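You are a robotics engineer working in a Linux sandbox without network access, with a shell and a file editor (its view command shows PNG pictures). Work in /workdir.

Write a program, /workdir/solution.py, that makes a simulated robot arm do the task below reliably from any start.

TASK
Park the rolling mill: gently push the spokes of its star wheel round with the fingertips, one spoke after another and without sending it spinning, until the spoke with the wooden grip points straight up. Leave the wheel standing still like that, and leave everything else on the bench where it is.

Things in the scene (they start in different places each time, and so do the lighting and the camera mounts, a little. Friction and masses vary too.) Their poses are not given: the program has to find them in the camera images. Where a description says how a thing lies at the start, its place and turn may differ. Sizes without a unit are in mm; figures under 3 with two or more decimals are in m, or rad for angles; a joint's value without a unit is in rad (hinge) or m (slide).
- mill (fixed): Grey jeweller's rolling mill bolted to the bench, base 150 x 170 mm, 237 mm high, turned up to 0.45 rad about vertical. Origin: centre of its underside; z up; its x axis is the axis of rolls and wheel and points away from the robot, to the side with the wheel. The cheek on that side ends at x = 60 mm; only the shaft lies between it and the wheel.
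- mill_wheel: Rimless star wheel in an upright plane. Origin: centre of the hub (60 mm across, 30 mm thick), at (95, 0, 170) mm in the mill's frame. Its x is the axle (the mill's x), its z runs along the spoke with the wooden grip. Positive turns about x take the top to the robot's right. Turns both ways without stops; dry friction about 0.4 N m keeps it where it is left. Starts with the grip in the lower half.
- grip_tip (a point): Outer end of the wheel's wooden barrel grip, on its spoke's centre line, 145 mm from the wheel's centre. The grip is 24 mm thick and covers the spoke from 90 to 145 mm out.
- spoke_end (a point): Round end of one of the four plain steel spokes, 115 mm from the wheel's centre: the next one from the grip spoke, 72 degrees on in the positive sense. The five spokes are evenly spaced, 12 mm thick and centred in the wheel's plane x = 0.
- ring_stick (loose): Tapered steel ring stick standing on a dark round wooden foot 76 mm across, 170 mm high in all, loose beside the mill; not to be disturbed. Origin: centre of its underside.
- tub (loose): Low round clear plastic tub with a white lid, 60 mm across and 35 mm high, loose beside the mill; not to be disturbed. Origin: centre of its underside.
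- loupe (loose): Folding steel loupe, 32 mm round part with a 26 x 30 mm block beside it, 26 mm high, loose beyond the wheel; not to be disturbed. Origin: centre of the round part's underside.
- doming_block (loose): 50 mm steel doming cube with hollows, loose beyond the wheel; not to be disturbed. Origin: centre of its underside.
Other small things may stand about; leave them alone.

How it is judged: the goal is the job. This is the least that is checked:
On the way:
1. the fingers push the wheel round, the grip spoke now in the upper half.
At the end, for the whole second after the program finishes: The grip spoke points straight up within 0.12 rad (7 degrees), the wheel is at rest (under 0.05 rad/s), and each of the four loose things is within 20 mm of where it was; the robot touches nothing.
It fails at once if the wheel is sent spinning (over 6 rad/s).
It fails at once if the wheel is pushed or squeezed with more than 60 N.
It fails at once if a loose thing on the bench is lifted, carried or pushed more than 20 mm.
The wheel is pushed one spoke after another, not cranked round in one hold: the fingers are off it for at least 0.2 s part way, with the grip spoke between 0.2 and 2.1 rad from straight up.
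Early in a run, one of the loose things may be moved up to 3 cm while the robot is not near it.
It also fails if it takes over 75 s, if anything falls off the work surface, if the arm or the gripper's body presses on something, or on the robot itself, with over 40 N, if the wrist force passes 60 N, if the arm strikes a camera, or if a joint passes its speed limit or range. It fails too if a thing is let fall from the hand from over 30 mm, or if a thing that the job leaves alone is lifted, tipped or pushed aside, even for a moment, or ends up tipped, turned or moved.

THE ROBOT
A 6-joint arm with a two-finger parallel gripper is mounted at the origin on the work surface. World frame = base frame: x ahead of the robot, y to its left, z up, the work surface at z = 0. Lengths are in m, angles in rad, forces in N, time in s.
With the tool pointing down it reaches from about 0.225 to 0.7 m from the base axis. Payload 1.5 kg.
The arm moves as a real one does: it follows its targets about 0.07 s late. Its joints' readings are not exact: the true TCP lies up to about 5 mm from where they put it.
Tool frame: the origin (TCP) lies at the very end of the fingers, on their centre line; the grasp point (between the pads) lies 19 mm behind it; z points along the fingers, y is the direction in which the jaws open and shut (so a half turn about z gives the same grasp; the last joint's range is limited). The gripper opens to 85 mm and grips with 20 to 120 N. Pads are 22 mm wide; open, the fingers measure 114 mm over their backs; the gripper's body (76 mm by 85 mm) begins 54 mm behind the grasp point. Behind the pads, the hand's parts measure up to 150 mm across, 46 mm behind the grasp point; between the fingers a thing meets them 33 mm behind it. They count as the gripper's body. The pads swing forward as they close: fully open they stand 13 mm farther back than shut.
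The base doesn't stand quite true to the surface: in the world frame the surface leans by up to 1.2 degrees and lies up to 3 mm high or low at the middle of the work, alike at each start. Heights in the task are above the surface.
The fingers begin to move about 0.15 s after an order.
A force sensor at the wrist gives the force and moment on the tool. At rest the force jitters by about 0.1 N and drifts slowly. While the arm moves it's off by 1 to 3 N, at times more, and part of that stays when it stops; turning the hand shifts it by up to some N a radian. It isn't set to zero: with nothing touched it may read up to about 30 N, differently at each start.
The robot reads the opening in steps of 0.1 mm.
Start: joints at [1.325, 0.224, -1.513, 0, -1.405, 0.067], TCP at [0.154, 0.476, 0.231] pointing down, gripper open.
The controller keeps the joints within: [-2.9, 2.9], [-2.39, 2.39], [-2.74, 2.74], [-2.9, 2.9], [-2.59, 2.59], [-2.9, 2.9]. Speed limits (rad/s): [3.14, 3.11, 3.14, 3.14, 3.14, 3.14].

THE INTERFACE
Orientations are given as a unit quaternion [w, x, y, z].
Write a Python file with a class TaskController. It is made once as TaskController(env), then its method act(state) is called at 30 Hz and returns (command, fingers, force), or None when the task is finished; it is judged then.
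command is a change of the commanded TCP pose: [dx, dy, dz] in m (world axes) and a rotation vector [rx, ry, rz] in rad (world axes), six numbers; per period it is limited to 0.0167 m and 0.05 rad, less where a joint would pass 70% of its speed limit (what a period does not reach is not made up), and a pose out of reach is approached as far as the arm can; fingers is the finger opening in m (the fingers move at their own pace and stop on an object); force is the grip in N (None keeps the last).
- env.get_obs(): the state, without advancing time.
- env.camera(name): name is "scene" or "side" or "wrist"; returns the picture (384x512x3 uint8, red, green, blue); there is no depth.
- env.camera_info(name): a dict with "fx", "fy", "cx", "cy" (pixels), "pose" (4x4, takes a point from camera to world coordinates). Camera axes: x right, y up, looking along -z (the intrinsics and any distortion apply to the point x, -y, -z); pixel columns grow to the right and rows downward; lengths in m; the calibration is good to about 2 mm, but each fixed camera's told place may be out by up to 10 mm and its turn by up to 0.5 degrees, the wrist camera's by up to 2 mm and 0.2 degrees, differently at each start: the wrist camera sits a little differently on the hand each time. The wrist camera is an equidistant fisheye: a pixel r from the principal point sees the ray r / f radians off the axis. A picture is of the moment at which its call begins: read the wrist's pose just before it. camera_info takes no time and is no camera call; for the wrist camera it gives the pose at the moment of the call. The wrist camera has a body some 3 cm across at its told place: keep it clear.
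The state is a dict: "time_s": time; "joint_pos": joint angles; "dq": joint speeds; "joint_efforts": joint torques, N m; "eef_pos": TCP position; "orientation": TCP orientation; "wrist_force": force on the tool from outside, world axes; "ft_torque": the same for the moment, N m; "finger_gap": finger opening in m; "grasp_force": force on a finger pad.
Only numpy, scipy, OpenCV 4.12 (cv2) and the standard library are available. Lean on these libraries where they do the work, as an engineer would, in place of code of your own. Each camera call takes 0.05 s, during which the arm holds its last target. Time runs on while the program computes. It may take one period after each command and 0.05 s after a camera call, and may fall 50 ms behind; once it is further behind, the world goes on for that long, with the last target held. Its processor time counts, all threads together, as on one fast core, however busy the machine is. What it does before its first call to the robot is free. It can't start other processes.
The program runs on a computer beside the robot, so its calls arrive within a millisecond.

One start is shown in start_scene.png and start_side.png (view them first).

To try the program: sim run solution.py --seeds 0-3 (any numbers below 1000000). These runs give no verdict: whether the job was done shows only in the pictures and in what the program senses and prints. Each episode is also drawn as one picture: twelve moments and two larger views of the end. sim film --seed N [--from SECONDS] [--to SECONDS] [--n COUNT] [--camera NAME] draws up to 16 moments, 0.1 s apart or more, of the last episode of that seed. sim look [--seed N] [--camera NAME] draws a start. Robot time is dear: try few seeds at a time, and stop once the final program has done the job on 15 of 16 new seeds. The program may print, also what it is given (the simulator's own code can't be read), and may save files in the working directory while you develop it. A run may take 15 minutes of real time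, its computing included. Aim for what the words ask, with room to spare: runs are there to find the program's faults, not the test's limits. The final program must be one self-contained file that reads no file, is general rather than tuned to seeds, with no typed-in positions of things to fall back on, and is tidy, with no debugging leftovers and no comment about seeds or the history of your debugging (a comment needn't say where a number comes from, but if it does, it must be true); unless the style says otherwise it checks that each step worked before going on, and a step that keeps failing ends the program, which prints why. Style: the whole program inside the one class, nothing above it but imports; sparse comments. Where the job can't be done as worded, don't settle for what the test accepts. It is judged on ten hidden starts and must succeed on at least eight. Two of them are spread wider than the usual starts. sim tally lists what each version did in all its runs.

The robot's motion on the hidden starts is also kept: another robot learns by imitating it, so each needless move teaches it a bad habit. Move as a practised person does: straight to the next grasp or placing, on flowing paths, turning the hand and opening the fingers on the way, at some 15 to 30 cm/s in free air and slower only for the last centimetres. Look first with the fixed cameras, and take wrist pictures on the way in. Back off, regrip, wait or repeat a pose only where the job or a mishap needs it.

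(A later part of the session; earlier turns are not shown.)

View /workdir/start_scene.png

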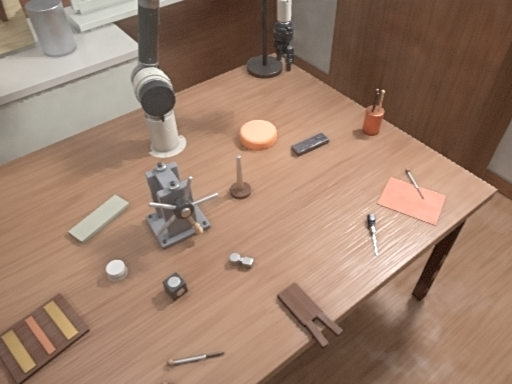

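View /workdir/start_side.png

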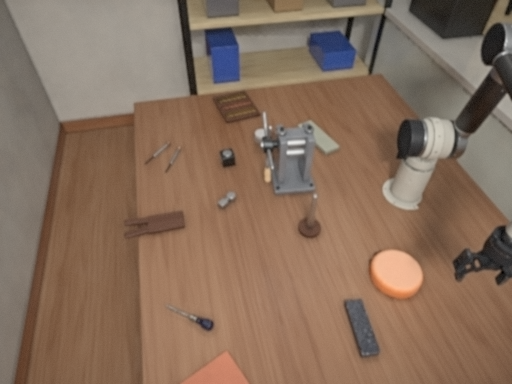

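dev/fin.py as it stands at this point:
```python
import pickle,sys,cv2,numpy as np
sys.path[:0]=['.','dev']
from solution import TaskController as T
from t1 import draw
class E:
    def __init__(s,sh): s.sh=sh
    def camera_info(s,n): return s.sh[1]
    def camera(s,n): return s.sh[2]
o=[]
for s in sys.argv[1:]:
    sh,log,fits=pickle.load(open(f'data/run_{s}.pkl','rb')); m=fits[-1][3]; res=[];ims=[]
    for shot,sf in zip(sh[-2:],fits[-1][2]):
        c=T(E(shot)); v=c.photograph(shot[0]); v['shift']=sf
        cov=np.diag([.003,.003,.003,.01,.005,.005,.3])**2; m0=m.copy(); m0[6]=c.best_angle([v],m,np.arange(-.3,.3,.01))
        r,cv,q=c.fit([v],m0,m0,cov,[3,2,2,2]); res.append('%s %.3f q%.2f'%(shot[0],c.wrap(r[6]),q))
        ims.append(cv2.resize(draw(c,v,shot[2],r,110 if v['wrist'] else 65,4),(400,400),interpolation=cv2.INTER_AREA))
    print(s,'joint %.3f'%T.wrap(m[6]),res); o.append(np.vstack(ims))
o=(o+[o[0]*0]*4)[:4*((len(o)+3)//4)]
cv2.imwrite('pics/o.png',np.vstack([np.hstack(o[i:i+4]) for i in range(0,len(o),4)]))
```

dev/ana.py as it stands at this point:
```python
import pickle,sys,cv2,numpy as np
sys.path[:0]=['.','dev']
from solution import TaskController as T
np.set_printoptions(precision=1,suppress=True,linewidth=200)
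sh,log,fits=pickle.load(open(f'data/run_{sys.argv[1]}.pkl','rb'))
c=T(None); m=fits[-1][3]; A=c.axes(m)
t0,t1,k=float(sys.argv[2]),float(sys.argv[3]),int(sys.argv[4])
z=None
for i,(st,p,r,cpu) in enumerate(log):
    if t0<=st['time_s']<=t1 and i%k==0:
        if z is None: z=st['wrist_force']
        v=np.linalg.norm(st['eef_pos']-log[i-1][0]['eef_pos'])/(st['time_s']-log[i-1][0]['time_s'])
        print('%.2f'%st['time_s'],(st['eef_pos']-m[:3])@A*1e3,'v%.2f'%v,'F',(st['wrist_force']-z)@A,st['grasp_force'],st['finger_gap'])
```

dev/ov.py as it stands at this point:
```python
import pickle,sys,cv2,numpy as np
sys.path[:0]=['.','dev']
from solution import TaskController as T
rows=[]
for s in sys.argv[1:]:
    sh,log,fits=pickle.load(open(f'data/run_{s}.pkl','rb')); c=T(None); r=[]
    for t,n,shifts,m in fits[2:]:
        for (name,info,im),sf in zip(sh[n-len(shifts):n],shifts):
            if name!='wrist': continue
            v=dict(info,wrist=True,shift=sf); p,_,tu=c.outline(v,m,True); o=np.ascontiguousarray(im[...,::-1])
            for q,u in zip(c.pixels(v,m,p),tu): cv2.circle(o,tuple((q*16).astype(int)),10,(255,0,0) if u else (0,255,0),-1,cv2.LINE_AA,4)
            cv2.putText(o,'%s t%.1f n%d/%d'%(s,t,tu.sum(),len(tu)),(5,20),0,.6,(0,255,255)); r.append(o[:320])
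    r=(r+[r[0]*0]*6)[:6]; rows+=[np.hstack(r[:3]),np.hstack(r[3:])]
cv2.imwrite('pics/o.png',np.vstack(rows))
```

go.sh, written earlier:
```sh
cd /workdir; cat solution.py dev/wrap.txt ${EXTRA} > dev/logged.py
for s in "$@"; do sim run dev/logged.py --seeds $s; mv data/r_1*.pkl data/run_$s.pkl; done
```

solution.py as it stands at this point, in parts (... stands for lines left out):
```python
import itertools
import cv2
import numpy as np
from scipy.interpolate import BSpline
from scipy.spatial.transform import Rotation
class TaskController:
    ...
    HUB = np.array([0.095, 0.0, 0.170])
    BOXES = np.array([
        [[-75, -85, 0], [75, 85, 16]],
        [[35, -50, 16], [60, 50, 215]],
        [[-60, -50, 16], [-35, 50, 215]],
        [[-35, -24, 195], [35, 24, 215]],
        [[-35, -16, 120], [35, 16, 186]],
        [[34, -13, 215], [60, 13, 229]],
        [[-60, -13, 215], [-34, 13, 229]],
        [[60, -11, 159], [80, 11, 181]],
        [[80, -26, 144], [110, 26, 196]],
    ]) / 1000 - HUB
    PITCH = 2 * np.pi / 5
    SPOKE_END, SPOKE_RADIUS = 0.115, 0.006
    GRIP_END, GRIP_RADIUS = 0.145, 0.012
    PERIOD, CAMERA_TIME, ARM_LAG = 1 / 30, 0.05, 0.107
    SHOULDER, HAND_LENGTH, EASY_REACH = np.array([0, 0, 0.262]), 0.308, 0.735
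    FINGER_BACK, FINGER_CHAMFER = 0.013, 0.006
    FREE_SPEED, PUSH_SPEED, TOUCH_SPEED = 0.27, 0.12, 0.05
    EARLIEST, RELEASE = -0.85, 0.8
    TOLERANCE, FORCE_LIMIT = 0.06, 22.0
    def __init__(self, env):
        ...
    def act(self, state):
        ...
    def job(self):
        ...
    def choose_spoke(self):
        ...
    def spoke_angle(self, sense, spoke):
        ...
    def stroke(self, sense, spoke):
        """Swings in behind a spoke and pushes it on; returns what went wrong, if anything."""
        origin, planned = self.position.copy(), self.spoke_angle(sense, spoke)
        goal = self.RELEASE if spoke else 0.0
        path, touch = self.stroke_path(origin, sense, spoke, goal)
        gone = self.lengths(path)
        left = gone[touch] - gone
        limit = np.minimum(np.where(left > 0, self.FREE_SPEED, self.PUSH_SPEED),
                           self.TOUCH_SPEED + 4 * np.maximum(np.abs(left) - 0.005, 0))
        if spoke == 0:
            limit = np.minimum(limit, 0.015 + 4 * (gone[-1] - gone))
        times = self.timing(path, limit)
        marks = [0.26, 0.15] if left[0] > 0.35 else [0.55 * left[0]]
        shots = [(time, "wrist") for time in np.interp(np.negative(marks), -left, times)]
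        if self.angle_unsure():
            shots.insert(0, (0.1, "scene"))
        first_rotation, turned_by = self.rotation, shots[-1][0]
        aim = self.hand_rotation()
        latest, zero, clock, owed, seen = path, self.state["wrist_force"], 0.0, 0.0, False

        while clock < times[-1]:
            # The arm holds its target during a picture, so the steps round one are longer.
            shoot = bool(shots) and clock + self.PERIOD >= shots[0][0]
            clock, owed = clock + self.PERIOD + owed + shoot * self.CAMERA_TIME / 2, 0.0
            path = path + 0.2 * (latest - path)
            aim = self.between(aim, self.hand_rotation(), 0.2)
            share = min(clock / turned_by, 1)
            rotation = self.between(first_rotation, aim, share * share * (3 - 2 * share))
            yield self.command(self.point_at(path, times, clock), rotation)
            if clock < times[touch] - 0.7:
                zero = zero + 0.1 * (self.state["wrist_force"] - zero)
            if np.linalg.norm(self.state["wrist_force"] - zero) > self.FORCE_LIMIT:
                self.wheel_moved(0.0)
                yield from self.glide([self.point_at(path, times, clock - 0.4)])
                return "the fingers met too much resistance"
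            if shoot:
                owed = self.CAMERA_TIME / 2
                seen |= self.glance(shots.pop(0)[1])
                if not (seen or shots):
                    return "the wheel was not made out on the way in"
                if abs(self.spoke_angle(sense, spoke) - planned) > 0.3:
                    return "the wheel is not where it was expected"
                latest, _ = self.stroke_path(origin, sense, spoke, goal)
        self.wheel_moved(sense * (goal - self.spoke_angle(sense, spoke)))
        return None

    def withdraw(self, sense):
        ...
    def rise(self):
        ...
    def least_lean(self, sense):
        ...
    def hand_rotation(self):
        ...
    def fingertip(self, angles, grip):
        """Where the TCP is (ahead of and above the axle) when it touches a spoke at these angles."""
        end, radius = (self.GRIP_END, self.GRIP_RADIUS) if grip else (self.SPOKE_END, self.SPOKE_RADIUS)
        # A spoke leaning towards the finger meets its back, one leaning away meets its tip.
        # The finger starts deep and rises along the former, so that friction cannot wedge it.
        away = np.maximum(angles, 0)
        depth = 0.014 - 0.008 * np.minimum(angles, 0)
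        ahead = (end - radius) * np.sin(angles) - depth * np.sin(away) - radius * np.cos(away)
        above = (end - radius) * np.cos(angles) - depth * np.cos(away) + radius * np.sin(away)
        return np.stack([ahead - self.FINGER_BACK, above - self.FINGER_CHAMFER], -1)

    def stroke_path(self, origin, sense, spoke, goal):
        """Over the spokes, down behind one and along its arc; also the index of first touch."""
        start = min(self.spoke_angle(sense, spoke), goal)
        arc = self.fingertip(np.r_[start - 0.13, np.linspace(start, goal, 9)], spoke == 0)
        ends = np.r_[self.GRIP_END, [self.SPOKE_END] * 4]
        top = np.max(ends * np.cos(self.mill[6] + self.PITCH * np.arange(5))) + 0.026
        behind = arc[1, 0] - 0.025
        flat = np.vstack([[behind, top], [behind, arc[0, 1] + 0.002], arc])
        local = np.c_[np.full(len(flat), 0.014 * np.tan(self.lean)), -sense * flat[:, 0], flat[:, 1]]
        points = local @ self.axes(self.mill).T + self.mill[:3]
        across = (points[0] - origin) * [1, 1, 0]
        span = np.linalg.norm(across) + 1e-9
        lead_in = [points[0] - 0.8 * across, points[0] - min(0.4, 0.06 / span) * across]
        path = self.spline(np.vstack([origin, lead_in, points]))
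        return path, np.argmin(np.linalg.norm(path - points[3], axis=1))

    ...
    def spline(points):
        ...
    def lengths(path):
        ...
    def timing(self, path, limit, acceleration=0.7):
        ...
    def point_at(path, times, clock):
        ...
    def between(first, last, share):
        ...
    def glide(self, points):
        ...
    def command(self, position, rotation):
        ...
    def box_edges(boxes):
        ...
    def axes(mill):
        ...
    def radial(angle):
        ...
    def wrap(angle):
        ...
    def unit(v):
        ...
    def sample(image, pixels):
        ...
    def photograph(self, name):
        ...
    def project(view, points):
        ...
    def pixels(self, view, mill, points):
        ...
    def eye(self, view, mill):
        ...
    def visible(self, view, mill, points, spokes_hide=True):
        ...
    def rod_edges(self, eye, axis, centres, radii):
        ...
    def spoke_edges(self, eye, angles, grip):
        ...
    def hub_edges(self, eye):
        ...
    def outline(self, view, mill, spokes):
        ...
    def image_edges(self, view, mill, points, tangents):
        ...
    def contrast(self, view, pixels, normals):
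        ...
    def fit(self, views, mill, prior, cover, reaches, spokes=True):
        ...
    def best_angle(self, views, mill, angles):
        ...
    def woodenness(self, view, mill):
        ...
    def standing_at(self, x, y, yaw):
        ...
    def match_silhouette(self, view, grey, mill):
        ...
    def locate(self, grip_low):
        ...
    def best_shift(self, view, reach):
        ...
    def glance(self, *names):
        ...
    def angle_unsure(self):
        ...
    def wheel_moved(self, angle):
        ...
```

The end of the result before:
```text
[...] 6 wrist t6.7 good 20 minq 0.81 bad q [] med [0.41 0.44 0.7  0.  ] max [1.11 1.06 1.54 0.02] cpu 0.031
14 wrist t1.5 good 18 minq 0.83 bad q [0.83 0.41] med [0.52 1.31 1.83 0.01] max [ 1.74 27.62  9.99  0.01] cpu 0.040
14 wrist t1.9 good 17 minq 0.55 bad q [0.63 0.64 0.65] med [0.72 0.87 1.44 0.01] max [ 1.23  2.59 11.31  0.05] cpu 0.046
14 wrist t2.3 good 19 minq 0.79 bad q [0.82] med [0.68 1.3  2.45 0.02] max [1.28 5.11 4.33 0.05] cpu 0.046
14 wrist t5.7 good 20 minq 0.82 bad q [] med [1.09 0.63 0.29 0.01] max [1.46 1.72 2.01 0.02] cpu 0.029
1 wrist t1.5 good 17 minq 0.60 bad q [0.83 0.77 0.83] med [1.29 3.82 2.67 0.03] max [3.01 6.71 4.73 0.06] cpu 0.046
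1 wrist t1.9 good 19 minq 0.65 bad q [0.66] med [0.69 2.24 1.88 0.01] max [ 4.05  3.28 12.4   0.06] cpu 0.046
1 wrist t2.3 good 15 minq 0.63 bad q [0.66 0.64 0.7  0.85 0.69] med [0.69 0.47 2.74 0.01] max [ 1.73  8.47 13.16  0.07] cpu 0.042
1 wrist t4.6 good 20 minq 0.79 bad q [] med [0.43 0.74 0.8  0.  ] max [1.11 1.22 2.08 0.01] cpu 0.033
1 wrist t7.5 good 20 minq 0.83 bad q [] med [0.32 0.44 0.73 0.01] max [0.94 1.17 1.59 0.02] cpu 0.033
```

```bash
cd /workdir; bash dev/go.sh 2 7 8 3 | grep -v '^0.00.*pred 0.000\|drawn\|1 run'; OMP_NUM_THREADS=1 python3 dev/fin.py 2 7 8 3;  python3 dev/ana.py 7 2 13 3
```

View /workdir/pics/o.png

```text
seed 2: ran (14.97 s)
  peaks (forces smoothed over 0.04 s; joint_speed as a share of its limit): {'wrist_N': 16.37, 'joint_speed': 0.22}
  printed:
    0.00 2 xyz [524.7  29.5 169.5] ang [-0.2    0.005  0.003  0.   ] pred 0.000 q 0.82 wood [-0.6 -0.2 -0.4 -0.  -0.2] [-1.4 -1.6]
    0.00 2 xyz [530.7  23.7 169. ] ang [-2.060e-01  9.000e-03  1.000e-03  3.154e+00] pred 3.143 q 0.91 wood [ 0.4 -0.7 -0.5 -0.7 -0.3] [-1.1 -3.6]
    1.60 1 xyz [518.4  11.7 167.1] ang [-2.020e-01  2.700e-02  2.000e-03  3.154e+00] pred 3.154 q 0.67 wood [ 0.8 -0.4  0.   0.   0. ] [-0.   0.7]
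    2.02 1 xyz [517.3  12.9 163.5] ang [-1.980e-01  2.400e-02  2.000e-03  3.153e+00] pred 3.154 q 0.82 wood [ 0.  -0.4 -0.4  0.   0. ] [-0.1 -0. ]
    Mishap: the fingers met too much resistance.
    4.23 3 xyz [516.3  14.3 163.2] ang [-2.040e-01  2.100e-02 -1.000e-03  3.206e+00] pred 3.153 q 0.89 wood [ 0.9 -1.1 -0.8 -1.  -0.6] [-0.3  0.6]
    5.05 1 xyz [516.2  14.4 163.5] ang [-2.120e-01  2.000e-02 -3.000e-03  3.208e+00] pred 3.206 q 0.84 wood [ 0.6 -0.4 -0.2 -0.3 -0.3] [-0.2  0.2]
    7.17 1 xyz [516.5  15.  163.8] ang [-2.080e-01  2.000e-02 -4.000e-03  4.636e+00] pred 4.570 q 0.81 wood [ 0.5 -0.1 -0.3 -0.4 -0.2] [ 3.7 -3.4]
    7.72 1 xyz [516.8  17.6 166.1] ang [-0.202  0.022 -0.005  4.633] pred 4.636 q 0.85 wood [ 1.  -0.2 -0.4 -0.2  0.1] [-0.3  0.4]
    10.10 1 xyz [516.9  18.1 166.2] ang [-0.201  0.022 -0.006  5.837] pred 5.827 q 0.82 wood [ 0.8 -0.4 -0.4 -0.1 -0.3] [ 2.9 -2.5]
    10.72 1 xyz [516.5  18.5 166.6] ang [-0.199  0.02  -0.006  5.828] pred 5.837 q 0.81 wood [ 0.9 -0.4 -0.2  0.  -0.4] [ 0.3 -0.1]
    13.57 2 xyz [516.7  17.3 165.3] ang [-1.980e-01  2.200e-02 -5.000e-03  6.283e+00] pred 6.283 q 0.81 wood [ 1.6 -0.6 -0.4 -0.1 -0.6] [0.8 0.3]
    Parked: the grip is -0.001 rad from straight up.
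    lean 0.0 cpu [0.161 0.112 0.078 0.053 0.042 0.039 0.033 0.032 0.029]
seed 7: ran (11.8 s)
  peaks (forces smoothed over 0.04 s; joint_speed as a share of its limit): {'wrist_N': 7.33, 'joint_speed': 0.28}
  printed:
    0.00 2 xyz [586.   26.  169.8] ang [-0.738  0.005 -0.005  0.   ] pred 0.000 q 0.73 wood [-0.1  0.1 -0.4 -0.4  0. ] [-0.8 -1.8]
    0.00 2 xyz [586.2  29.4 169.8] ang [-0.74   0.004 -0.006  2.186] pred 2.187 q 0.78 wood [ 1.  -0.3 -0.7 -0.6 -0.6] [-1.6 -1.3]
    1.90 1 xyz [586.5  17.8 166.3] ang [-0.734  0.009 -0.02   2.199] pred 2.186 q 0.45 wood [0.9 0.  0.  0.  0. ] [0.5 0.1]
    2.28 1 xyz [585.9  17.  165.1] ang [-0.739  0.01  -0.015  2.201] pred 2.186 q 0.87 wood [ 1.  -0.2 -0.3 -0.3 -0.3] [ 0.4 -0.2]
    4.00 1 xyz [585.5  17.4 165.1] ang [-0.742  0.012 -0.014  1.73 ] pred 1.713 q 0.76 wood [ 1.  -0.  -0.3 -0.   0. ] [ 1.4 -3.8]
    4.58 1 xyz [585.6  17.7 166.2] ang [-0.732  0.018 -0.018  1.7  ] pred 1.730 q 0.79 wood [ 1.   0.  -0.4 -0.4 -0. ] [0.4 0.4]
    6.93 1 xyz [585.3  18.  166.2] ang [-0.737  0.018 -0.02   0.447] pred 0.457 q 0.79 wood [ 1.  -0.2 -0.  -0.3  0. ] [ 1.8 -3. ]
    7.55 1 xyz [584.1  17.  165.6] ang [-0.74   0.018 -0.018  0.463] pred 0.447 q 0.84 wood [ 1.  -0.4  0.  -0.4 -0.4] [-0.3  0.2]
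    10.40 2 xyz [584.5  18.1 165.3] ang [-0.738  0.015 -0.019  0.022] pred 0.000 q 0.83 wood [ 1.9 -0.7 -0.  -0.3 -0.7] [-0.2 -0. ]
    Parked: the grip is +0.022 rad from straight up.
    lean 0.02 cpu [0.179 0.09  0.056 0.05  0.048 0.04  0.04  0.037 0.005]
seed 8: ran (11.37 s)
  peaks (forces smoothed over 0.04 s; joint_speed as a share of its limit): {'wrist_N': 8.2, 'joint_speed': 0.22}
  printed:
    0.00 2 xyz [543.6 172.1 169. ] ang [ 0.277  0.005 -0.     0.   ] pred 0.000 q 0.77 wood [-0.3 -0.7 -0.2 -0.4 -0.4] [3.4 2.5]
    0.00 2 xyz [546.5 172.6 168.7] ang [ 0.272  0.008 -0.     2.16 ] pred 2.157 q 0.84 wood [ 0.7  0.  -0.7 -0.6 -0.8] [2.6 2.4]
    1.47 1 xyz [543.  173.5 164.3] ang [ 2.700e-01  1.800e-02 -2.000e-03  2.167e+00] pred 2.160 q 0.84 wood [ 0.6  0.  -0.4 -0.3  0. ] [-0.2  0.4]
    1.85 1 xyz [541.6 174.3 163.6] ang [0.276 0.012 0.003 2.166] pred 2.167 q 0.83 wood [ 0.   0.  -0.4 -0.4 -0.3] [-0.3 -0.2]
    3.57 1 xyz [541.9 174.6 163.1] ang [0.278 0.013 0.004 1.72 ] pred 1.713 q 0.79 wood [ 0.5 -0.1  0.  -0.3 -0.4] [2.9 2.1]
    4.12 1 xyz [541.2 176.3 165.1] ang [0.276 0.013 0.004 1.704] pred 1.720 q 0.68 wood [ 1.   0.  -0.4 -0.3 -0.2] [-0.1  0.3]
    6.50 1 xyz [541.5 176.6 164.7] ang [0.279 0.013 0.005 0.505] pred 0.457 q 0.86 wood [ 0.1 -0.4 -0.2 -0.1 -0.2] [2.6 2.8]
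    7.12 1 xyz [541.1 176.4 165. ] ang [0.273 0.014 0.005 0.503] pred 0.505 q 0.80 wood [ 1.  -0.4  0.  -0.4 -0.4] [-0.1  0.2]
    9.97 2 xyz [541.  177.7 165.1] ang [0.277 0.019 0.008 0.01 ] pred 0.000 q 0.84 wood [ 1.3 -0.7 -0.4  0.  -0.7] [-0.6  0.9]
    Parked: the grip is +0.010 rad from straight up.
    lean 0.0 cpu [0.145 0.089 0.052 0.045 0.041 0.038 0.036 0.035 0.007]
seed 3: ran (10.07 s)
  peaks (forces smoothed over 0.04 s; joint_speed as a share of its limit): {'wrist_N': 7.05, 'joint_speed': 0.23}
  printed:
    0.00 2 xyz [ 610.8 -175.3  169.6] ang [0.037 0.007 0.001 0.   ] pred 0.000 q 0.81 wood [-0.1 -0.8 -0.4  0.7 -0.2] [-0.5  0.5]
    0.00 2 xyz [ 616.2 -174.1  170. ] ang [0.06  0.01  0.    4.452] pred 4.460 q 0.86 wood [ 1.7 -0.5 -0.8 -0.5  0.1] [-0.9 -0.3]
    2.27 1 xyz [ 610.1 -175.8  166.2] ang [ 0.072  0.021 -0.007  4.451] pred 4.452 q 0.80 wood [1.  0.  0.  0.  0.1] [0.1 0.5]
    2.68 1 xyz [ 608.6 -176.3  163.8] ang [ 6.700e-02  1.900e-02 -4.000e-03  4.459e+00] pred 4.451 q 0.78 wood [ 1.  -0.4  0.   0.   0. ] [-0.1  0.4]
    5.20 1 xyz [ 608.7 -176.   163.8] ang [ 6.800e-02  1.900e-02 -5.000e-03  5.855e+00] pred 5.827 q 0.76 wood [ 1.  -0.3 -0.4 -0.2 -0.4] [ 1.3 -0.3]
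    5.82 1 xyz [ 608.3 -174.3  163.7] ang [ 7.200e-02  1.800e-02 -5.000e-03  5.843e+00] pred 5.855 q 0.87 wood [ 1.  -0.4 -0.2  0.  -0.4] [-0. -0.]
    8.67 2 xyz [ 608.7 -175.5  163.8] ang [ 7.400e-02  2.000e-02 -3.000e-03  6.278e+00] pred 6.283 q 0.84 wood [ 2.  -0.7 -0.2 -0.3 -0.7] [0.6 0.3]
    Parked: the grip is -0.005 rad from straight up.
    lean 0.12 cpu [0.146 0.07  0.045 0.044 0.031 0.029 0.003 0.003 0.002]
2 joint -0.001 ['wrist -0.005 q0.78', 'scene 0.007 q0.79']
7 joint 0.022 ['wrist 0.023 q0.79', 'scene 0.021 q0.82']
8 joint 0.010 ['wrist 0.013 q0.75', 'scene 0.004 q0.82']
3 joint -0.005 ['wrist -0.005 q0.86', 'scene -0.012 q0.79']
2.05 [-187.6    7.8  137.5] v0.28 F [0. 0. 0.] 0.0 0.0
2.15 [-158.8    5.8  138.3] v0.28 F [ 0.2 -0.  -1.2] 0.0 0.0
2.25 [-131.8    3.7  138.5] v0.27 F [-1.2 -1.1 -0. ] 0.0 0.0
2.40 [-92.8   0.6 138.5] v0.22 F [-3.1  0.7  0. ] 0.0 0.0
2.50 [-60.7  -5.4 137.5] v0.34 F [ 0.9  0.3 -0.2] 0.0 0.0
2.60 [-33.4 -10.  134.9] v0.24 F [ 0.7 -1.   0.2] 0.0 0.0
2.70 [-16.  -12.7 130.9] v0.15 F [0.8 0.  1. ] 0.0 0.0
2.80 [ -7.4 -14.6 123.2] v0.12 F [-0.6 -1.1 -0.9] 0.0 0.0
2.90 [ -0.  -11.7 112.3] v0.15 F [-0.1 -0.7  0.1] 0.0 0.0
3.00 [  0.8 -10.9  97. ] v0.14 F [-0.2 -0.9 -0.8] 0.0 0.0
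3.10 [ 1.  -7.6 88.3] v0.09 F [-0.  -1.1 -1.7] 0.0 0.0
3.20 [ 0.7  0.4 84.4] v0.09 F [-0.  -0.5 -0.4] 0.0 0.0
3.30 [ 1.4  8.4 84.5] v0.07 F [-0.1 -0.5  0.1] 0.0 0.0
3.40 [ 1.7 13.1 84.2] v0.03 F [-1.4 -4.9  0.3] 2.02261783182621 -0.0
3.50 [ 1.6 17.6 82.9] v0.05 F [-0.7 -6.2 -1.2] 2.308446764945984 -0.0
3.60 [ 1.7 24.1 80.6] v0.08 F [-1.3 -6.6 -1.2] 2.47919037938118 -0.0
3.70 [ 1.7 33.  76.4] v0.11 F [ 0.1 -6.6  0.1] 2.6296167075634003 -0.0
3.80 [ 1.6 42.5 70.5] v0.11 F [ 2.1 -4.5  3.7] 2.8516189008951187 -0.0
3.90 [ 1.5 49.2 65.1] v0.07 F [ 0.  -3.8  3.7] 2.622320204973221 -0.0
4.00 [ 1.4 50.6 64.1] v0.00 F [ 1.2 -3.5  1.8] 1.744765229523182 -0.0
4.15 [-0.5 48.6 69.9] v0.11 F [-0.7 -0.7 -1.5] 0.0 -0.0
4.25 [-1.5 40.4 87.6] v0.23 F [-0.2  0.1 -1. ] 0.0 0.0
4.35 [ -0.3  26.5 109.2] v0.27 F [-0.6 -0.5 -0.2] 0.0 0.0
4.45 [  1.6  10.7 127.4] v0.22 F [-0.3  0.6  0.8] 0.0 0.0
4.55 [  1.1  -9.2 133. ] v0.22 F [-0.2  0.6  0.5] 0.0 0.0
4.70 [ -0.8 -47.  132. ] v0.20 F [-0.3  0.3  0.7] 0.0 0.0
4.80 [  0.3 -68.5 130.4] v0.20 F [-1.  -1.7  0.9] 0.0 0.0
4.90 [  1.1 -80.6 124.8] v0.12 F [-0.5 -1.5  0.5] 0.0 0.0
5.00 [  1.9 -86.2 112.7] v0.16 F [-0.4 -0.5  1.5] 0.0 0.0
5.10 [  1.8 -88.4  93.9] v0.19 F [-0.7 -0.3 -0.6] 0.0 0.0
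5.20 [  2.2 -87.9  81.2] v0.10 F [-0.5 -1.  -0.2] 0.0 0.0
5.30 [  3.  -84.2  73.2] v0.08 F [ 0.2 -1.2  0.2] 0.0 0.0
5.40 [  1.5 -77.8  68.1] v0.09 F [-0.5 -0.5 -1.2] 0.0 0.0
5.50 [  2.6 -69.9  70.6] v0.07 F [-0.5 -0.2  0. ] 0.0 0.0
5.60 [  2.1 -65.7  73.6] v0.04 F [ 1.5 -3.7 -2.3] 1.67339276522398 -0.0
5.70 [  1.9 -61.8  75.7] v0.05 F [ 2.2 -4.  -2.6] 1.7200485616922379 -0.0
5.80 [  1.7 -56.3  78.5] v0.07 F [ 1.5 -4.6 -2.6] 1.7877044901251793 -0.0
5.90 [  1.4 -47.6  82.1] v0.11 F [ 1.3 -4.7 -2.7] 1.8905872106552124 -0.0
6.00 [  1.3 -36.1  85.6] v0.12 F [ 1.4 -4.5 -3.1] 1.9692961871623993 -0.0
6.10 [  1.3 -24.4  87.6] v0.12 F [ 1.8 -5.2 -2.7] 2.128128781914711 -0.0
6.20 [  1.3 -12.8  88.3] v0.12 F [ 2.  -5.2 -2.7] 2.405806928873062 -0.0
6.30 [ 1.3 -1.2 87.7] v0.12 F [ 1.8 -6.4 -2.1] 2.423020899295807 -0.0
6.40 [ 1.2 10.4 85.8] v0.12 F [ 2.6 -6.  -1.9] 2.495497092604637 -0.0
6.50 [ 1.3 21.7 82.3] v0.12 F [ 2.  -6.   0.4] 2.5578682869672775 -0.0
6.60 [ 1.1 32.  77.6] v0.11 F [ 4.5 -5.4  2.5] 2.598430886864662 -0.0
6.70 [ 0.4 41.1 72.1] v0.11 F [ 4.2 -4.6  4.2] 2.827008068561554 -0.0
6.80 [ 0.3 48.1 66.7] v0.07 F [ 4.4 -3.2  4.2] 2.57657490670681 -0.0
6.90 [-0.  49.9 65.2] v0.01 F [ 2.6 -3.   3.2] 1.944507658481598 -0.0
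7.05 [-0.4 49.7 67.3] v0.04 F [-0.7  0.1 -1.5] 0.0 -0.0
7.15 [-3.  45.6 82. ] v0.20 F [-0.8 -0.6 -0.5] 0.0 0.0
7.25 [ -3.5  37.8 104.8] v0.25 F [-0.5 -0.1 -0. ] 0.0 0.0
7.35 [ -3.   24.2 128.3] v0.27 F [-0.4  1.1  0.1] 0.0 0.0
7.45 [ -1.3   8.7 149.1] v0.25 F [-0.3 -0.5  0.8] 0.0 0.0
7.55 [ -0.1  -8.3 160.4] v0.20 F [-0.2  1.2  1.3] 0.0 0.0
7.70 [ -0.8 -43.9 161. ] v0.28 F [-0.2  1.3  0. ] 0.0 0.0
7.80 [ -0.9 -73.2 157.9] v0.27 F [-0.6 -1.2  0.3] 0.0 0.0
7.90 [ -0.1 -91.7 154. ] v0.16 F [-0.6 -1.   0.3] 0.0 0.0
8.00 [   0.6 -101.5  144.8] v0.14 F [-0.5 -1.1  1.3] 0.0 0.0
8.10 [   1.1 -106.7  128.1] v0.20 F [-0.8 -0.7  0.6] 0.0 0.0
8.20 [   0.5 -108.4  107.8] v0.18 F [-0.8 -0.2 -1.4] 0.0 0.0
8.30 [   1.1 -107.8   96.7] v0.09 F [-0.6 -0.7 -0.5] 0.0 0.0
8.40 [   2.  -104.8   90.5] v0.07 F [-0.2 -0.7  0.2] 0.0 0.0
8.50 [  1.5 -98.6  87.1] v0.08 F [-0.8 -0.5 -0.9] 0.0 0.0
8.60 [  2.6 -91.5  90.4] v0.07 F [-0.4 -0.2  0.3] 0.0 0.0
8.70 [  2.4 -87.2  93.6] v0.05 F [-0.2 -0.4 -0.3] 0.0 0.0
8.80 [  2.2 -83.9  96. ] v0.04 F [ 0.4 -3.3 -2.1] 1.2505504942964762 -0.0
8.90 [  2.2 -78.6  98.8] v0.07 F [ 0.9 -3.8 -1.5] 1.4717784529784694 -0.0
9.00 [  2.2 -70.  102.9] v0.11 F [ 1.3 -3.9 -0.7] 1.7927595059154555 -0.0
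9.10 [  2.3 -58.5 107.4] v0.12 F [ 0.6 -4.6  0.8] 2.12208422832191 -0.0
9.20 [  2.4 -47.2 110.6] v0.11 F [ 0.2 -4.4  3.8] 2.2393391467630863 -0.0
9.30 [  2.2 -39.1 111.4] v0.07 F [ 0.5 -4.1  3.1] 1.9145411532372236 -0.0
9.40 [  1.8 -34.2 111.4] v0.04 F [ 0.7 -3.9  2.6] 1.7810591496527195 -0.0
9.50 [  1.7 -30.9 111.7] v0.03 F [ 1.2 -4.1  2.6] 1.6995225101709366 -0.0
9.60 [  1.6 -28.6 112. ] v0.02 F [ 1.3 -3.4  2.1] 1.6230248333886266 -0.0
9.70 [  1.6 -27.6 112.1] v0.00 F [ 1.5 -3.4  1.7] 1.4468805771321058 -0.0
9.80 [  1.2 -28.3 112. ] v0.02 F [-0.6  0.7 -0.1] 0.0 -0.0
9.90 [  0.  -38.  113.2] v0.13 F [-0.   0.2 -1.2] 0.0 0.0
10.00 [ -0.1 -53.5 123.8] v0.21 F [-0.6 -0.2 -0.9] 0.0 0.0
10.10 [ -1.  -66.5 137.9] v0.18 F [-0.7 -1.3 -0.6] 0.0 0.0
10.20 [ -0.1 -71.5 151.3] v0.12 F [-0.5 -1.   0.2] 0.0 0.0
10.30 [  0.7 -72.7 157.6] v0.03 F [-0.4 -0.4  0.6] 0.0 0.0
10.40 [  0.6 -72.7 158.1] v0.00 F [-0.3 -0.6  0.1] 0.0 0.0
```

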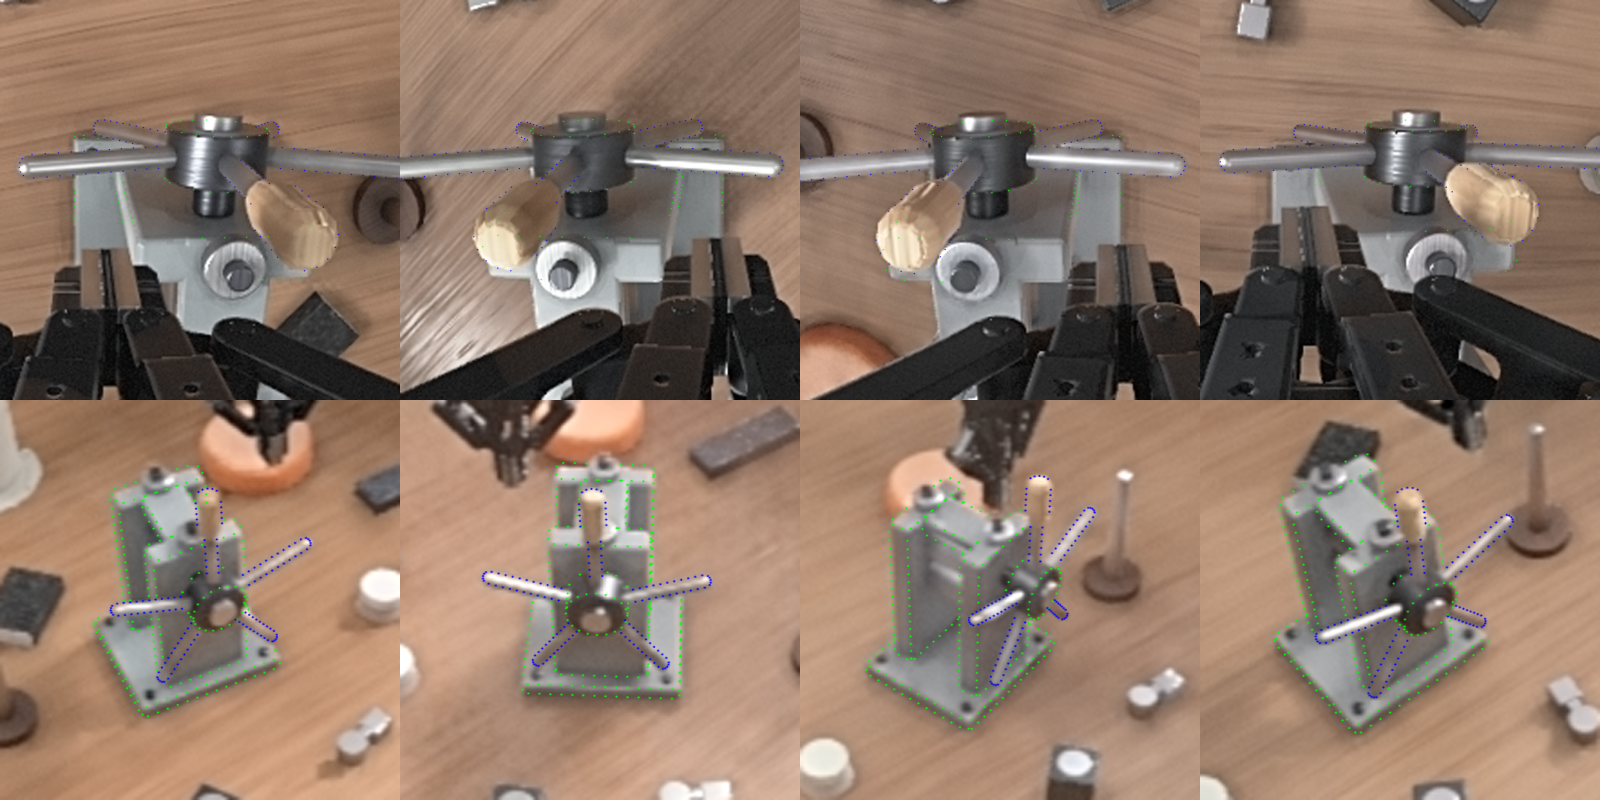

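```bash
cd /workdir; python3 dev/ana.py 2 1.5 3.5 1; python3 dev/ana.py 2 5.3 6.4 2; python3 dev/ov.py 2
```

View /workdir/pics/o.png

```text
1.50 [-189.4  227.6  121. ] v0.27 F [0. 0. 0.] 0.0 0.0
1.53 [-181.7  223.2  121.3] v0.27 F [-0.4  0.9 -0.6] 0.0 0.0
1.57 [-173.9  218.8  121.6] v0.27 F [-1.3  0.8  0.7] 0.0 0.0
1.60 [-166.   214.4  121.9] v0.27 F [-2.2  2.1  0.1] 0.0 0.0
1.68 [-146.2  203.6  122.4] v0.27 F [-0.7  1.1  0.2] 0.0 0.0
1.72 [-140.2  199.5  122.3] v0.22 F [-1.6  1.5 -0.1] 0.0 0.0
1.75 [-132.9  193.5  122.1] v0.28 F [-0.9  0.2  0.4] 0.0 0.0
1.78 [-125.4  187.   121.9] v0.30 F [-0.7  0.6  0. ] 0.0 0.0
1.82 [-117.9  180.7  121.9] v0.29 F [-0.4  0.9 -0.1] 0.0 0.0
1.85 [-110.6  174.7  121.9] v0.29 F [-0.7  0.3  0.2] 0.0 0.0
1.88 [-103.3  169.1  122. ] v0.28 F [-0.8  0.1  1.3] 0.0 0.0
1.92 [-95.9 163.8 122.2] v0.27 F [-1.6 -0.3  1.5] 0.0 0.0
1.95 [-88.5 158.6 122.3] v0.27 F [-2.   0.2  0.6] 0.0 0.0
1.98 [-81.  153.6 122.4] v0.27 F [-1.7  0.6  0.4] 0.0 0.0
2.02 [-73.5 148.7 122.5] v0.27 F [-3.2  1.7  0.3] 0.0 0.0
2.10 [-54.  136.8 122.5] v0.27 F [-0.3  0.6  0.4] 0.0 0.0
2.13 [-48.2 133.1 122. ] v0.21 F [-2.1  1.5  0.6] 0.0 0.0
2.17 [-41.  128.4 121.3] v0.26 F [-1.4  0.6  1.1] 0.0 0.0
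2.20 [-33.7 124.  120.5] v0.26 F [-0.6  0.7  0.4] 0.0 0.0
2.23 [-27.2 119.8 119.2] v0.23 F [-0.4  0.5  0.6] 0.0 0.0
2.27 [-21.8 116.2 117.7] v0.20 F [ 0.5 -0.1  0.8] 0.0 0.0
2.30 [-17.5 113.  116. ] v0.17 F [0.4 0.1 1. ] 0.0 0.0
2.33 [-14.3 110.3 113.9] v0.14 F [-0.2  0.2  0.9] 0.0 0.0
2.37 [-11.6 108.2 111.4] v0.13 F [-1.1  0.1  1.2] 0.0 0.0
2.40 [ -8.8 107.  108.4] v0.13 F [-1.8 -0.1  0.6] 0.0 0.0
2.43 [ -5.6 106.4 105.7] v0.13 F [-1.4  0.1  0.9] 0.0 0.0
2.47 [ -2.4 106.2 102.7] v0.13 F [-0.5  0.2  1.5] 0.0 0.0
2.50 [  0.2 105.8  98.3] v0.15 F [-0.4  0.4  1.9] 0.0 0.0
2.53 [  1.8 105.3  92.5] v0.18 F [-0.4  0.5  1.8] 0.0 0.0
2.57 [  2.5 104.6  85.6] v0.21 F [-0.4  0.2  1.4] 0.0 0.0
2.60 [  2.5 103.7  78.5] v0.21 F [-0.4  0.4  0.5] 0.0 0.0
2.63 [  2.1 102.8  72. ] v0.20 F [-0.7  0.  -0. ] 0.0 0.0
2.67 [  1.6 101.8  66.5] v0.17 F [-1.6  0.5 -0.6] 0.0 0.0
2.70 [  1.3 100.5  62.1] v0.14 F [-1.3  0.3  0.1] 0.0 0.0
2.73 [ 1.1 99.2 58.5] v0.11 F [-0.5  1.1 -0.8] 0.0 0.0
2.77 [ 1.1 97.5 55.7] v0.10 F [-1.1  1.1 -0.3] 0.0 0.0
2.80 [ 1.1 95.5 53.5] v0.09 F [-1.3  0.6 -0.3] 0.0 0.0
2.83 [ 1.1 93.3 52. ] v0.08 F [-1.7  3.3  0.3] 2.0290133357048035 -0.0
2.87 [ 1.3 92.  52.4] v0.04 F [-7.7 15.7 17.8] 11.341111063957214 -0.0
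2.90 [ 1.6 90.8 53.7] v0.05 F [-10.4  10.3   7.4] 5.2592964470386505 -0.0
2.93 [ 2.2 89.5 55. ] v0.06 F [-2.1  3.9  1.8] 1.3388489931821823 -0.0
2.97 [ 2.6 88.7 55.7] v0.03 F [-0.9  0.2  1.4] 0.22848587483167648 -0.0
3.00 [ 2.5 88.3 55.8] v0.01 F [0.3 0.8 1.3] 0.2739812806248665 -0.0
3.03 [ 1.5 87.8 56.1] v0.03 F [-0.4  0.7 -0.2] 0.17631052527576685 -0.0
3.07 [ 0.6 87.2 57.6] v0.06 F [-1.4 -0.2 -0.7] 0.0 -0.0
3.10 [ 0.1 87.5 60.6] v0.09 F [-1.1 -0.3 -1. ] 0.0 0.0
3.13 [ 0.2 89.  65.1] v0.14 F [-0.9 -0.2  0.1] 0.0 0.0
3.17 [ 0.6 91.4 70.5] v0.18 F [-0.6  0.3  0.6] 0.0 0.0
3.20 [ 1. 94. 76.] v0.18 F [-1.1  0.2  1.3] 0.0 0.0
3.23 [ 1.4 96.4 81. ] v0.17 F [-0.4 -0.4  1.2] 0.0 0.0
3.27 [ 1.5 98.5 85. ] v0.14 F [-1.   0.4  1.4] 0.0 0.0
3.30 [  1.5 100.2  88.1] v0.10 F [-0.6  0.3  1.6] 0.0 0.0
3.33 [  1.3 101.5  90.1] v0.07 F [-0.6  0.5  1.6] 0.0 0.0
3.37 [  1.  102.3  91.1] v0.04 F [-0.8  0.7  1.4] 0.0 0.0
3.40 [  0.7 102.8  91.4] v0.02 F [-0.7  0.6  0.8] 0.0 0.0
3.43 [  0.2 102.9  91.6] v0.02 F [-0.8  0.6  0.2] 0.0 0.0
3.47 [ -0.4 102.8  92.1] v0.02 F [-1.1  0.3 -0.1] 0.0 0.0
3.50 [ -0.8 102.7  93.6] v0.05 F [-1.   0.2 -0.1] 0.0 0.0
5.33 [ 0.2 96.5 68.3] v0.14 F [0. 0. 0.] 0.0 0.0
5.40 [ 0.4 93.7 61.8] v0.10 F [-0.2  0.4  0.7] 0.0 0.0
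5.47 [ 0.7 89.9 58.1] v0.08 F [ 0.2 -0.1  0.8] 0.0 0.0
5.53 [ 1.2 85.  57.3] v0.07 F [-0.7  2.1  1.2] 1.2727364525198936 -0.0
5.60 [ 2.4 81.3 59.8] v0.07 F [-0.2  0.2  1.2] 0.034931612899526954 -0.0
5.67 [ 3.5 78.  62.8] v0.07 F [ 0.7 -0.4  1. ] 0.0 0.0
5.73 [ 3.3 75.1 65.2] v0.05 F [ 1.5  2.  -0.9] 1.2809965386986732 -0.0
5.80 [ 3.  72.4 67.2] v0.05 F [ 2.5  2.9 -1. ] 1.5521057322621346 -0.0
5.87 [ 2.6 69.6 69. ] v0.05 F [ 3.6  2.9 -0.5] 1.8122787773609161 -0.0
5.93 [ 2.2 66.1 71.1] v0.06 F [ 3.5  3.2 -0.8] 1.8744226545095444 -0.0
6.00 [ 1.9 61.5 73.5] v0.08 F [ 3.3  3.7 -1.1] 1.8339690193533897 -0.0
6.07 [ 1.6 55.5 76.3] v0.11 F [ 2.4  3.7 -1.1] 1.8302854523062706 -0.0
6.13 [ 1.2 48.1 79.3] v0.12 F [ 2.7  3.5 -1.7] 1.8622159212827682 -0.0
6.20 [ 0.8 40.2 82.1] v0.13 F [ 2.7  4.  -2.1] 1.8865397572517395 -0.0
6.27 [ 0.4 32.3 84.2] v0.12 F [ 2.4  2.9 -2.1] 1.9551991671323776 -0.0
6.33 [ 0.2 24.3 85.7] v0.12 F [ 2.1  4.3 -2.7] 2.0691771805286407 -0.0
6.40 [ 0.  16.4 86.4] v0.12 F [ 1.7  4.4 -3.3] 2.413966879248619 -0.0
```

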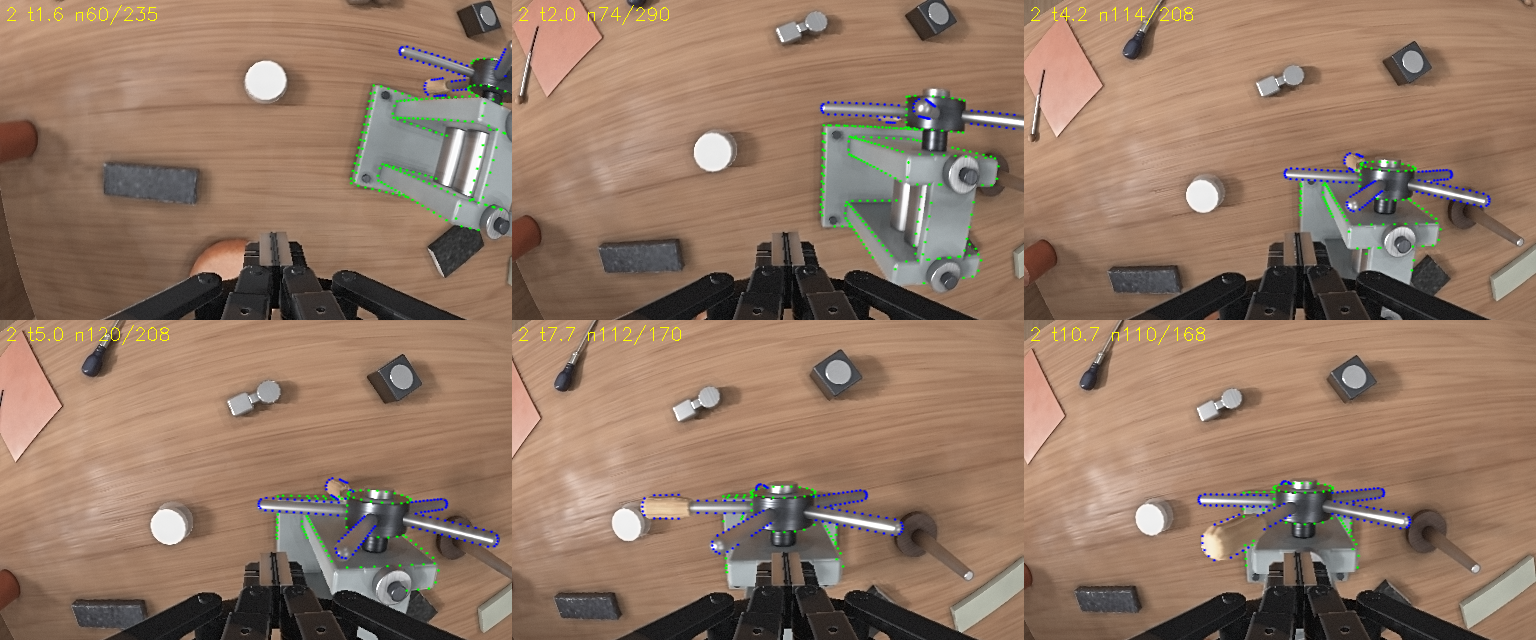

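```bash
cd /workdir; python3 - <<'E'
s=open('solution.py').read()
def rep(a,b):
    global s
    assert s.count(a)==1,a
    s=s.replace(a,b)
rep("depth = 0.014 - 0.008 * np.minimum(angles, 0)","depth = 0.011 - 0.005 * np.minimum(angles, 0)")
rep('''np.r_[start - 0.13, np.linspace(start, goal, 9)], spoke == 0)
''','''np.r_[start - 0.11, np.linspace(start, goal, 9)], spoke == 0)
        # Dipping any deeper would bring the knuckle down on the spoke's end.
        arc[0, 1] = max(arc[0, 1], arc[1, 1] - 0.006)
''')
rep("arc[0, 1] + 0.002], arc","arc[0, 1] + 0.004], arc")
rep("[0.26, 0.15] if","[0.22, 0.12] if")
open('solution.py','w').write(s)
E
python3 dev/clear.py | sed -n '1,10p'; bash dev/go.sh 2 17 6 14 | grep -v '^0.00.*pred 0.000\|drawn\|1 run';  python3 dev/ana.py 6 3.4 4.8 2
```

```text
(0.6, 0) 0 1.6 lean 0.00 1 -0.34 len0.78 sp22 box32 | 0 -0.46 len0.27 sp19 box32
(0.6, 0) 0 2.1 lean 0.00 1 -0.84 len0.84 sp21 box32 | 0 -0.46 len0.27 sp19 box32
(0.6, 0) 0 2.12 lean 0.00 2 0.39 len0.71 sp27 box32 | 1 -0.46 len0.23 sp21 box32 | 0 -0.46 len0.27 sp19 box32
(0.6, 0) 0 2.7 lean 0.00 2 -0.19 len0.77 sp22 box32 | 1 -0.46 len0.23 sp21 box32 | 0 -0.46 len0.27 sp19 box32
(0.6, 0) 0 3.1 lean 0.00 2 -0.59 len0.80 sp22 box32 | 1 -0.46 len0.23 sp21 box32 | 0 -0.46 len0.27 sp19 box32
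(0.6, 0) 0 -1.6 lean 0.00 1 -0.34 len0.67 sp22 box32 | 0 -0.46 len0.27 sp19 box32
(0.6, 0) 0 -2.1 lean 0.00 1 -0.84 len0.66 sp21 box32 | 0 -0.46 len0.27 sp19 box32
(0.6, 0) 0 -2.12 lean 0.00 2 0.39 len0.71 sp27 box32 | 1 -0.46 len0.23 sp21 box32 | 0 -0.46 len0.27 sp19 box32
(0.6, 0) 0 -2.7 lean 0.00 2 -0.19 len0.68 sp22 box32 | 1 -0.46 len0.23 sp21 box32 | 0 -0.46 len0.27 sp19 box32
(0.6, 0) 0 -3.1 lean 0.00 2 -0.59 len0.65 sp22 box32 | 1 -0.46 len0.23 sp21 box32 | 0 -0.46 len0.27 sp19 box32
seed 2: ran (12.17 s)
  peaks (forces smoothed over 0.04 s; joint_speed as a share of its limit): {'wrist_N': 8.58, 'joint_speed': 0.21}
  printed:
    0.00 2 xyz [524.7  29.5 169.5] ang [-0.2    0.005  0.003  0.   ] pred 0.000 q 0.82 wood [-0.6 -0.2 -0.4 -0.  -0.2] [-1.4 -1.6]
    0.00 2 xyz [530.7  23.7 169. ] ang [-2.060e-01  9.000e-03  1.000e-03  3.154e+00] pred 3.143 q 0.91 wood [ 0.4 -0.7 -0.5 -0.7 -0.3] [-1.1 -3.6]
    1.70 1 xyz [517.8  12.4 166. ] ang [-0.195  0.011  0.004  3.153] pred 3.154 q 0.84 wood [ 0.8 -0.4 -0.4  0.   0. ] [-0.1  0.2]
    2.08 1 xyz [517.1  13.  162.5] ang [-1.950e-01  2.000e-02  2.000e-03  3.155e+00] pred 3.153 q 0.82 wood [ 0.  -0.4 -0.4  0.   0. ] [-0.1  0.5]
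    4.53 1 xyz [517.3  13.6 162.9] ang [-1.950e-01  2.000e-02  1.000e-03  4.641e+00] pred 4.570 q 0.80 wood [ 0.6 -0.1 -0.3 -0.4 -0.1] [ 3.9 -3.8]
    5.08 1 xyz [516.8  17.6 166.5] ang [-0.197  0.023 -0.     4.644] pred 4.641 q 0.84 wood [ 1.  -0.3 -0.4 -0.2  0. ] [-0.7  0.7]
    7.40 1 xyz [516.9  18.  166.6] ang [-0.196  0.02   0.     5.847] pred 5.827 q 0.77 wood [ 0.9 -0.4 -0.4 -0.2 -0.3] [ 2.9 -2.1]
    8.02 1 xyz [516.6  18.6 166.9] ang [-1.950e-01  1.900e-02 -2.000e-03  5.836e+00] pred 5.847 q 0.83 wood [ 0.9 -0.4 -0.2  0.  -0.4] [0.4 0. ]
    10.77 2 xyz [516.7  17.2 165.2] ang [-1.970e-01  2.100e-02 -2.000e-03  6.281e+00] pred 6.283 q 0.82 wood [ 1.6 -0.6 -0.3 -0.1 -0.6] [0.7 0.2]
    Parked: the grip is -0.002 rad from straight up.
    lean 0.0 cpu [0.144 0.075 0.055 0.05  0.047 0.038 0.037 0.034 0.009]
seed 17: ran (13.17 s)
  peaks (forces smoothed over 0.04 s; joint_speed as a share of its limit): {'wrist_N': 8.61, 'joint_speed': 0.3}
  printed:
    0.00 2 xyz [ 558.9 -133.3  169.6] ang [0.088 0.007 0.002 0.   ] pred 0.000 q 0.85 wood [-0.3 -0.4 -0.4 -0.4 -0.3] [0.8 0.5]
    0.00 2 xyz [ 559.8 -134.6  169. ] ang [9.500e-02 1.100e-02 1.000e-03 3.043e+00] pred 3.053 q 0.89 wood [ 1.4 -0.7 -0.4 -0.6 -0.7] [ 1.  -0.2]
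    2.77 1 xyz [ 556.6 -135.8  163.8] ang [0.084 0.015 0.005 3.031] pred 3.043 q 0.78 wood [ 0.  -0.4 -0.4 -0.3  0. ] [-0.2  0.2]
    3.15 1 xyz [ 555.9 -132.5  163.8] ang [1.000e-01 4.600e-02 3.000e-03 3.018e+00] pred 3.031 q 0.85 wood [ 0.  -0.2 -0.4 -0.1 -0.4] [-0.1  1.9]
    5.53 1 xyz [ 555.8 -132.1  163.5] ang [0.099 0.043 0.005 1.678] pred 1.713 q 0.78 wood [ 0.9  0.   0.   0.  -0.3] [0.9 0.4]
    6.08 1 xyz [ 554.9 -133.1  165.3] ang [0.101 0.035 0.004 1.671] pred 1.678 q 0.78 wood [ 1.   0.  -0.4 -0.4 -0.1] [ 0.5 -0.7]
    8.40 1 xyz [ 554.8 -132.9  164.9] ang [0.098 0.033 0.007 0.423] pred 0.457 q 0.86 wood [ 1.  -0.4 -0.   0.   0.1] [1.4 1. ]
    9.02 1 xyz [ 554.7 -133.5  163.8] ang [0.096 0.025 0.007 0.429] pred 0.423 q 0.81 wood [ 1.  -0.4  0.  -0.4 -0.4] [-0.1 -0.9]
    11.77 2 xyz [ 555.5 -132.6  163.8] ang [ 0.095  0.022  0.007 -0.009] pred 0.000 q 0.85 wood [ 1.7 -0.8 -0.2  0.  -0.7] [-0.4 -0.2]
    Parked: the grip is -0.009 rad from straight up.
    lean 0.02 cpu [0.184 0.082 0.061 0.05  0.047 0.04  0.038 0.037 0.01 ]
seed 6: ran (10.63 s)
  peaks (forces smoothed over 0.04 s; joint_speed as a share of its limit): {'wrist_N': 14.78, 'joint_speed': 0.3}
  printed:
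    0.00 2 xyz [615.8 -92.3 169.8] ang [-0.261  0.006  0.001  0.   ] pred 0.000 q 0.79 wood [-0.8 -0.3 -0.4 -0.4 -0.4] [-1.3  0.6]
    0.00 2 xyz [616.2 -84.8 169.7] ang [-2.470e-01  2.000e-03 -0.000e+00  2.091e+00] pred 2.097 q 0.93 wood [ 0.5  0.  -0.7 -0.5 -0.7] [-2.9  1.5]
    2.80 1 xyz [614.4 -98.1 166.8] ang [-0.25   0.018 -0.006  2.093] pred 2.091 q 0.90 wood [ 0.8  0.  -0.2 -0.4 -0.2] [0.4 0.4]
    3.18 1 xyz [613.8 -97.6 166.8] ang [-0.241  0.025 -0.007  2.088] pred 2.093 q 0.84 wood [ 0.7  0.  -0.4 -0.4 -0.4] [0.1 0.5]
    5.83 1 xyz [613.7 -97.6 166.7] ang [-0.247  0.023 -0.006  0.479] pred 0.457 q 0.86 wood [ 0.7 -0.3  0.   0.   0. ] [1.2 0.4]
    6.45 1 xyz [613.4 -98.  165.3] ang [-0.246  0.022 -0.005  0.486] pred 0.479 q 0.86 wood [ 1.  -0.4  0.  -0.4 -0.4] [-0.1 -0.1]
    9.23 2 xyz [613.5 -97.2 164.7] ang [-0.245  0.019 -0.002  0.009] pred 0.000 q 0.92 wood [ 0.8 -0.7 -0.   0.  -0.6] [-0.4  0.2]
    Parked: the grip is +0.009 rad from straight up.
    lean 0.02 cpu [0.153 0.076 0.044 0.041 0.039 0.035 0.004 0.003 0.001]
seed 14: ran (9.63 s)
  peaks (forces smoothed over 0.04 s; joint_speed as a share of its limit): {'wrist_N': 9.52, 'joint_speed': 0.23}
  printed:
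    0.00 2 xyz [686.   99.8 169.6] ang [0.37  0.005 0.003 0.   ] pred 0.000 q 0.72 wood [ 0.  -0.4 -0.4 -0.1 -0.4] [ 0.6 -2.8]
    0.00 2 xyz [687.3 101.6 169.2] ang [3.630e-01 1.100e-02 2.000e-03 4.228e+00] pred 4.220 q 0.90 wood [ 0.8 -0.7 -0.8 -0.8  0. ] [-0.1 -2.6]
    1.90 1 xyz [684.3  91.6 162.2] ang [3.560e-01 2.000e-02 1.000e-03 4.236e+00] pred 4.228 q 0.84 wood [ 1.  -0.4  0.   0.  -0.2] [0.  0.5]
    2.25 1 xyz [683.6  90.5 160.3] ang [0.35  0.021 0.005 4.253] pred 4.236 q 0.82 wood [ 1.  -0.4  0.   0.   0. ] [-0.2  0.2]
    4.87 1 xyz [683.9  91.6 160.9] ang [0.356 0.019 0.006 5.867] pred 5.827 q 0.77 wood [ 0.9 -0.4 -0.4  0.  -0.4] [ 3.2 -4.5]
    5.48 1 xyz [681.7  92.3 159.7] ang [0.358 0.021 0.007 5.877] pred 5.867 q 0.80 wood [ 0.9 -0.3 -0.3  0.  -0.4] [-0.6  0.5]
    8.23 2 xyz [682.6  92.2 158.4] ang [0.354 0.025 0.007 6.296] pred 6.283 q 0.84 wood [ 1.9 -0.7 -0.4  0.  -0.4] [0.2 1. ]
    Parked: the grip is +0.013 rad from straight up.
    lean 0.26 cpu [0.174 0.063 0.051 0.043 0.035 0.034 0.005 0.002 0.002]
3.40 [ -10.6 -113.4  124.4] v0.14 F [0. 0. 0.] 0.0 0.0
3.47 [  -7.5 -117.3  117.4] v0.14 F [-1.6  0.1 -0.9] 0.0 0.0
3.53 [  -1.8 -120.1  108.9] v0.17 F [ 0.1 -0.4 -0.6] 0.0 0.0
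3.60 [   1.3 -121.6   95.7] v0.22 F [ 0.1 -0.2 -0.1] 0.0 0.0
3.67 [   1.3 -121.7   80. ] v0.23 F [-0.8  0.3 -2.1] 0.0 0.0
3.73 [   0.3 -121.6   67.1] v0.18 F [-0.3  0.1 -2. ] 0.0 0.0
3.80 [  -0.2 -120.5   58.3] v0.12 F [-0.8 -0.2 -1.8] 0.0 0.0
3.87 [   0.3 -116.7   53.5] v0.09 F [-0.6 -0.1 -2.2] 0.0 0.0
3.93 [   0.9 -111.2   51.7] v0.09 F [-0.   0.6 -1.9] 0.0 0.0
4.00 [   1.4 -105.6   51.7] v0.08 F [-0.6  0.6 -0.9] 0.0 0.0
4.07 [   1.7 -101.5   51.7] v0.06 F [-0.7  0.2 -1. ] 0.0 0.0
4.13 [  1.8 -99.2  51.8] v0.02 F [-0.2 -8.7  1.1] 4.383881092071533 -0.0
4.20 [  1.7 -98.1  53.3] v0.04 F [ 1.3 -7.   0.3] 3.7520939111709595 -0.0
4.27 [  1.7 -96.   55.4] v0.05 F [ 0.7 -8.5  2.1] 4.392203092575073 -0.0
4.33 [  1.7 -93.5  58. ] v0.06 F [ 0.6 -9.5  3. ] 4.855172038078308 -0.0
4.40 [  1.7 -90.   61.4] v0.08 F [  0.3 -10.7   4.4] 5.651712566614151 -0.0
4.47 [  1.7 -85.   65.6] v0.10 F [ -0.5 -12.7   6.9] 6.379494667053223 -0.0
4.53 [  1.8 -78.7  70.5] v0.13 F [ -1.7 -12.    7.7] 5.981736928224564 -0.0
4.60 [  1.8 -71.5  75.3] v0.13 F [ -1.7 -11.3   8.7] 5.598653107881546 -0.0
4.67 [  1.9 -64.   79.4] v0.13 F [ -1.8 -10.5   9.9] 5.279058068990707 -0.0
4.73 [  1.9 -56.3  83. ] v0.13 F [-2.2 -9.2 10.4] 4.893878996372223 -0.0
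4.80 [  2.  -48.3  85.8] v0.13 F [-0.9 -7.6  8.4] 4.086109846830368 -0.0
```

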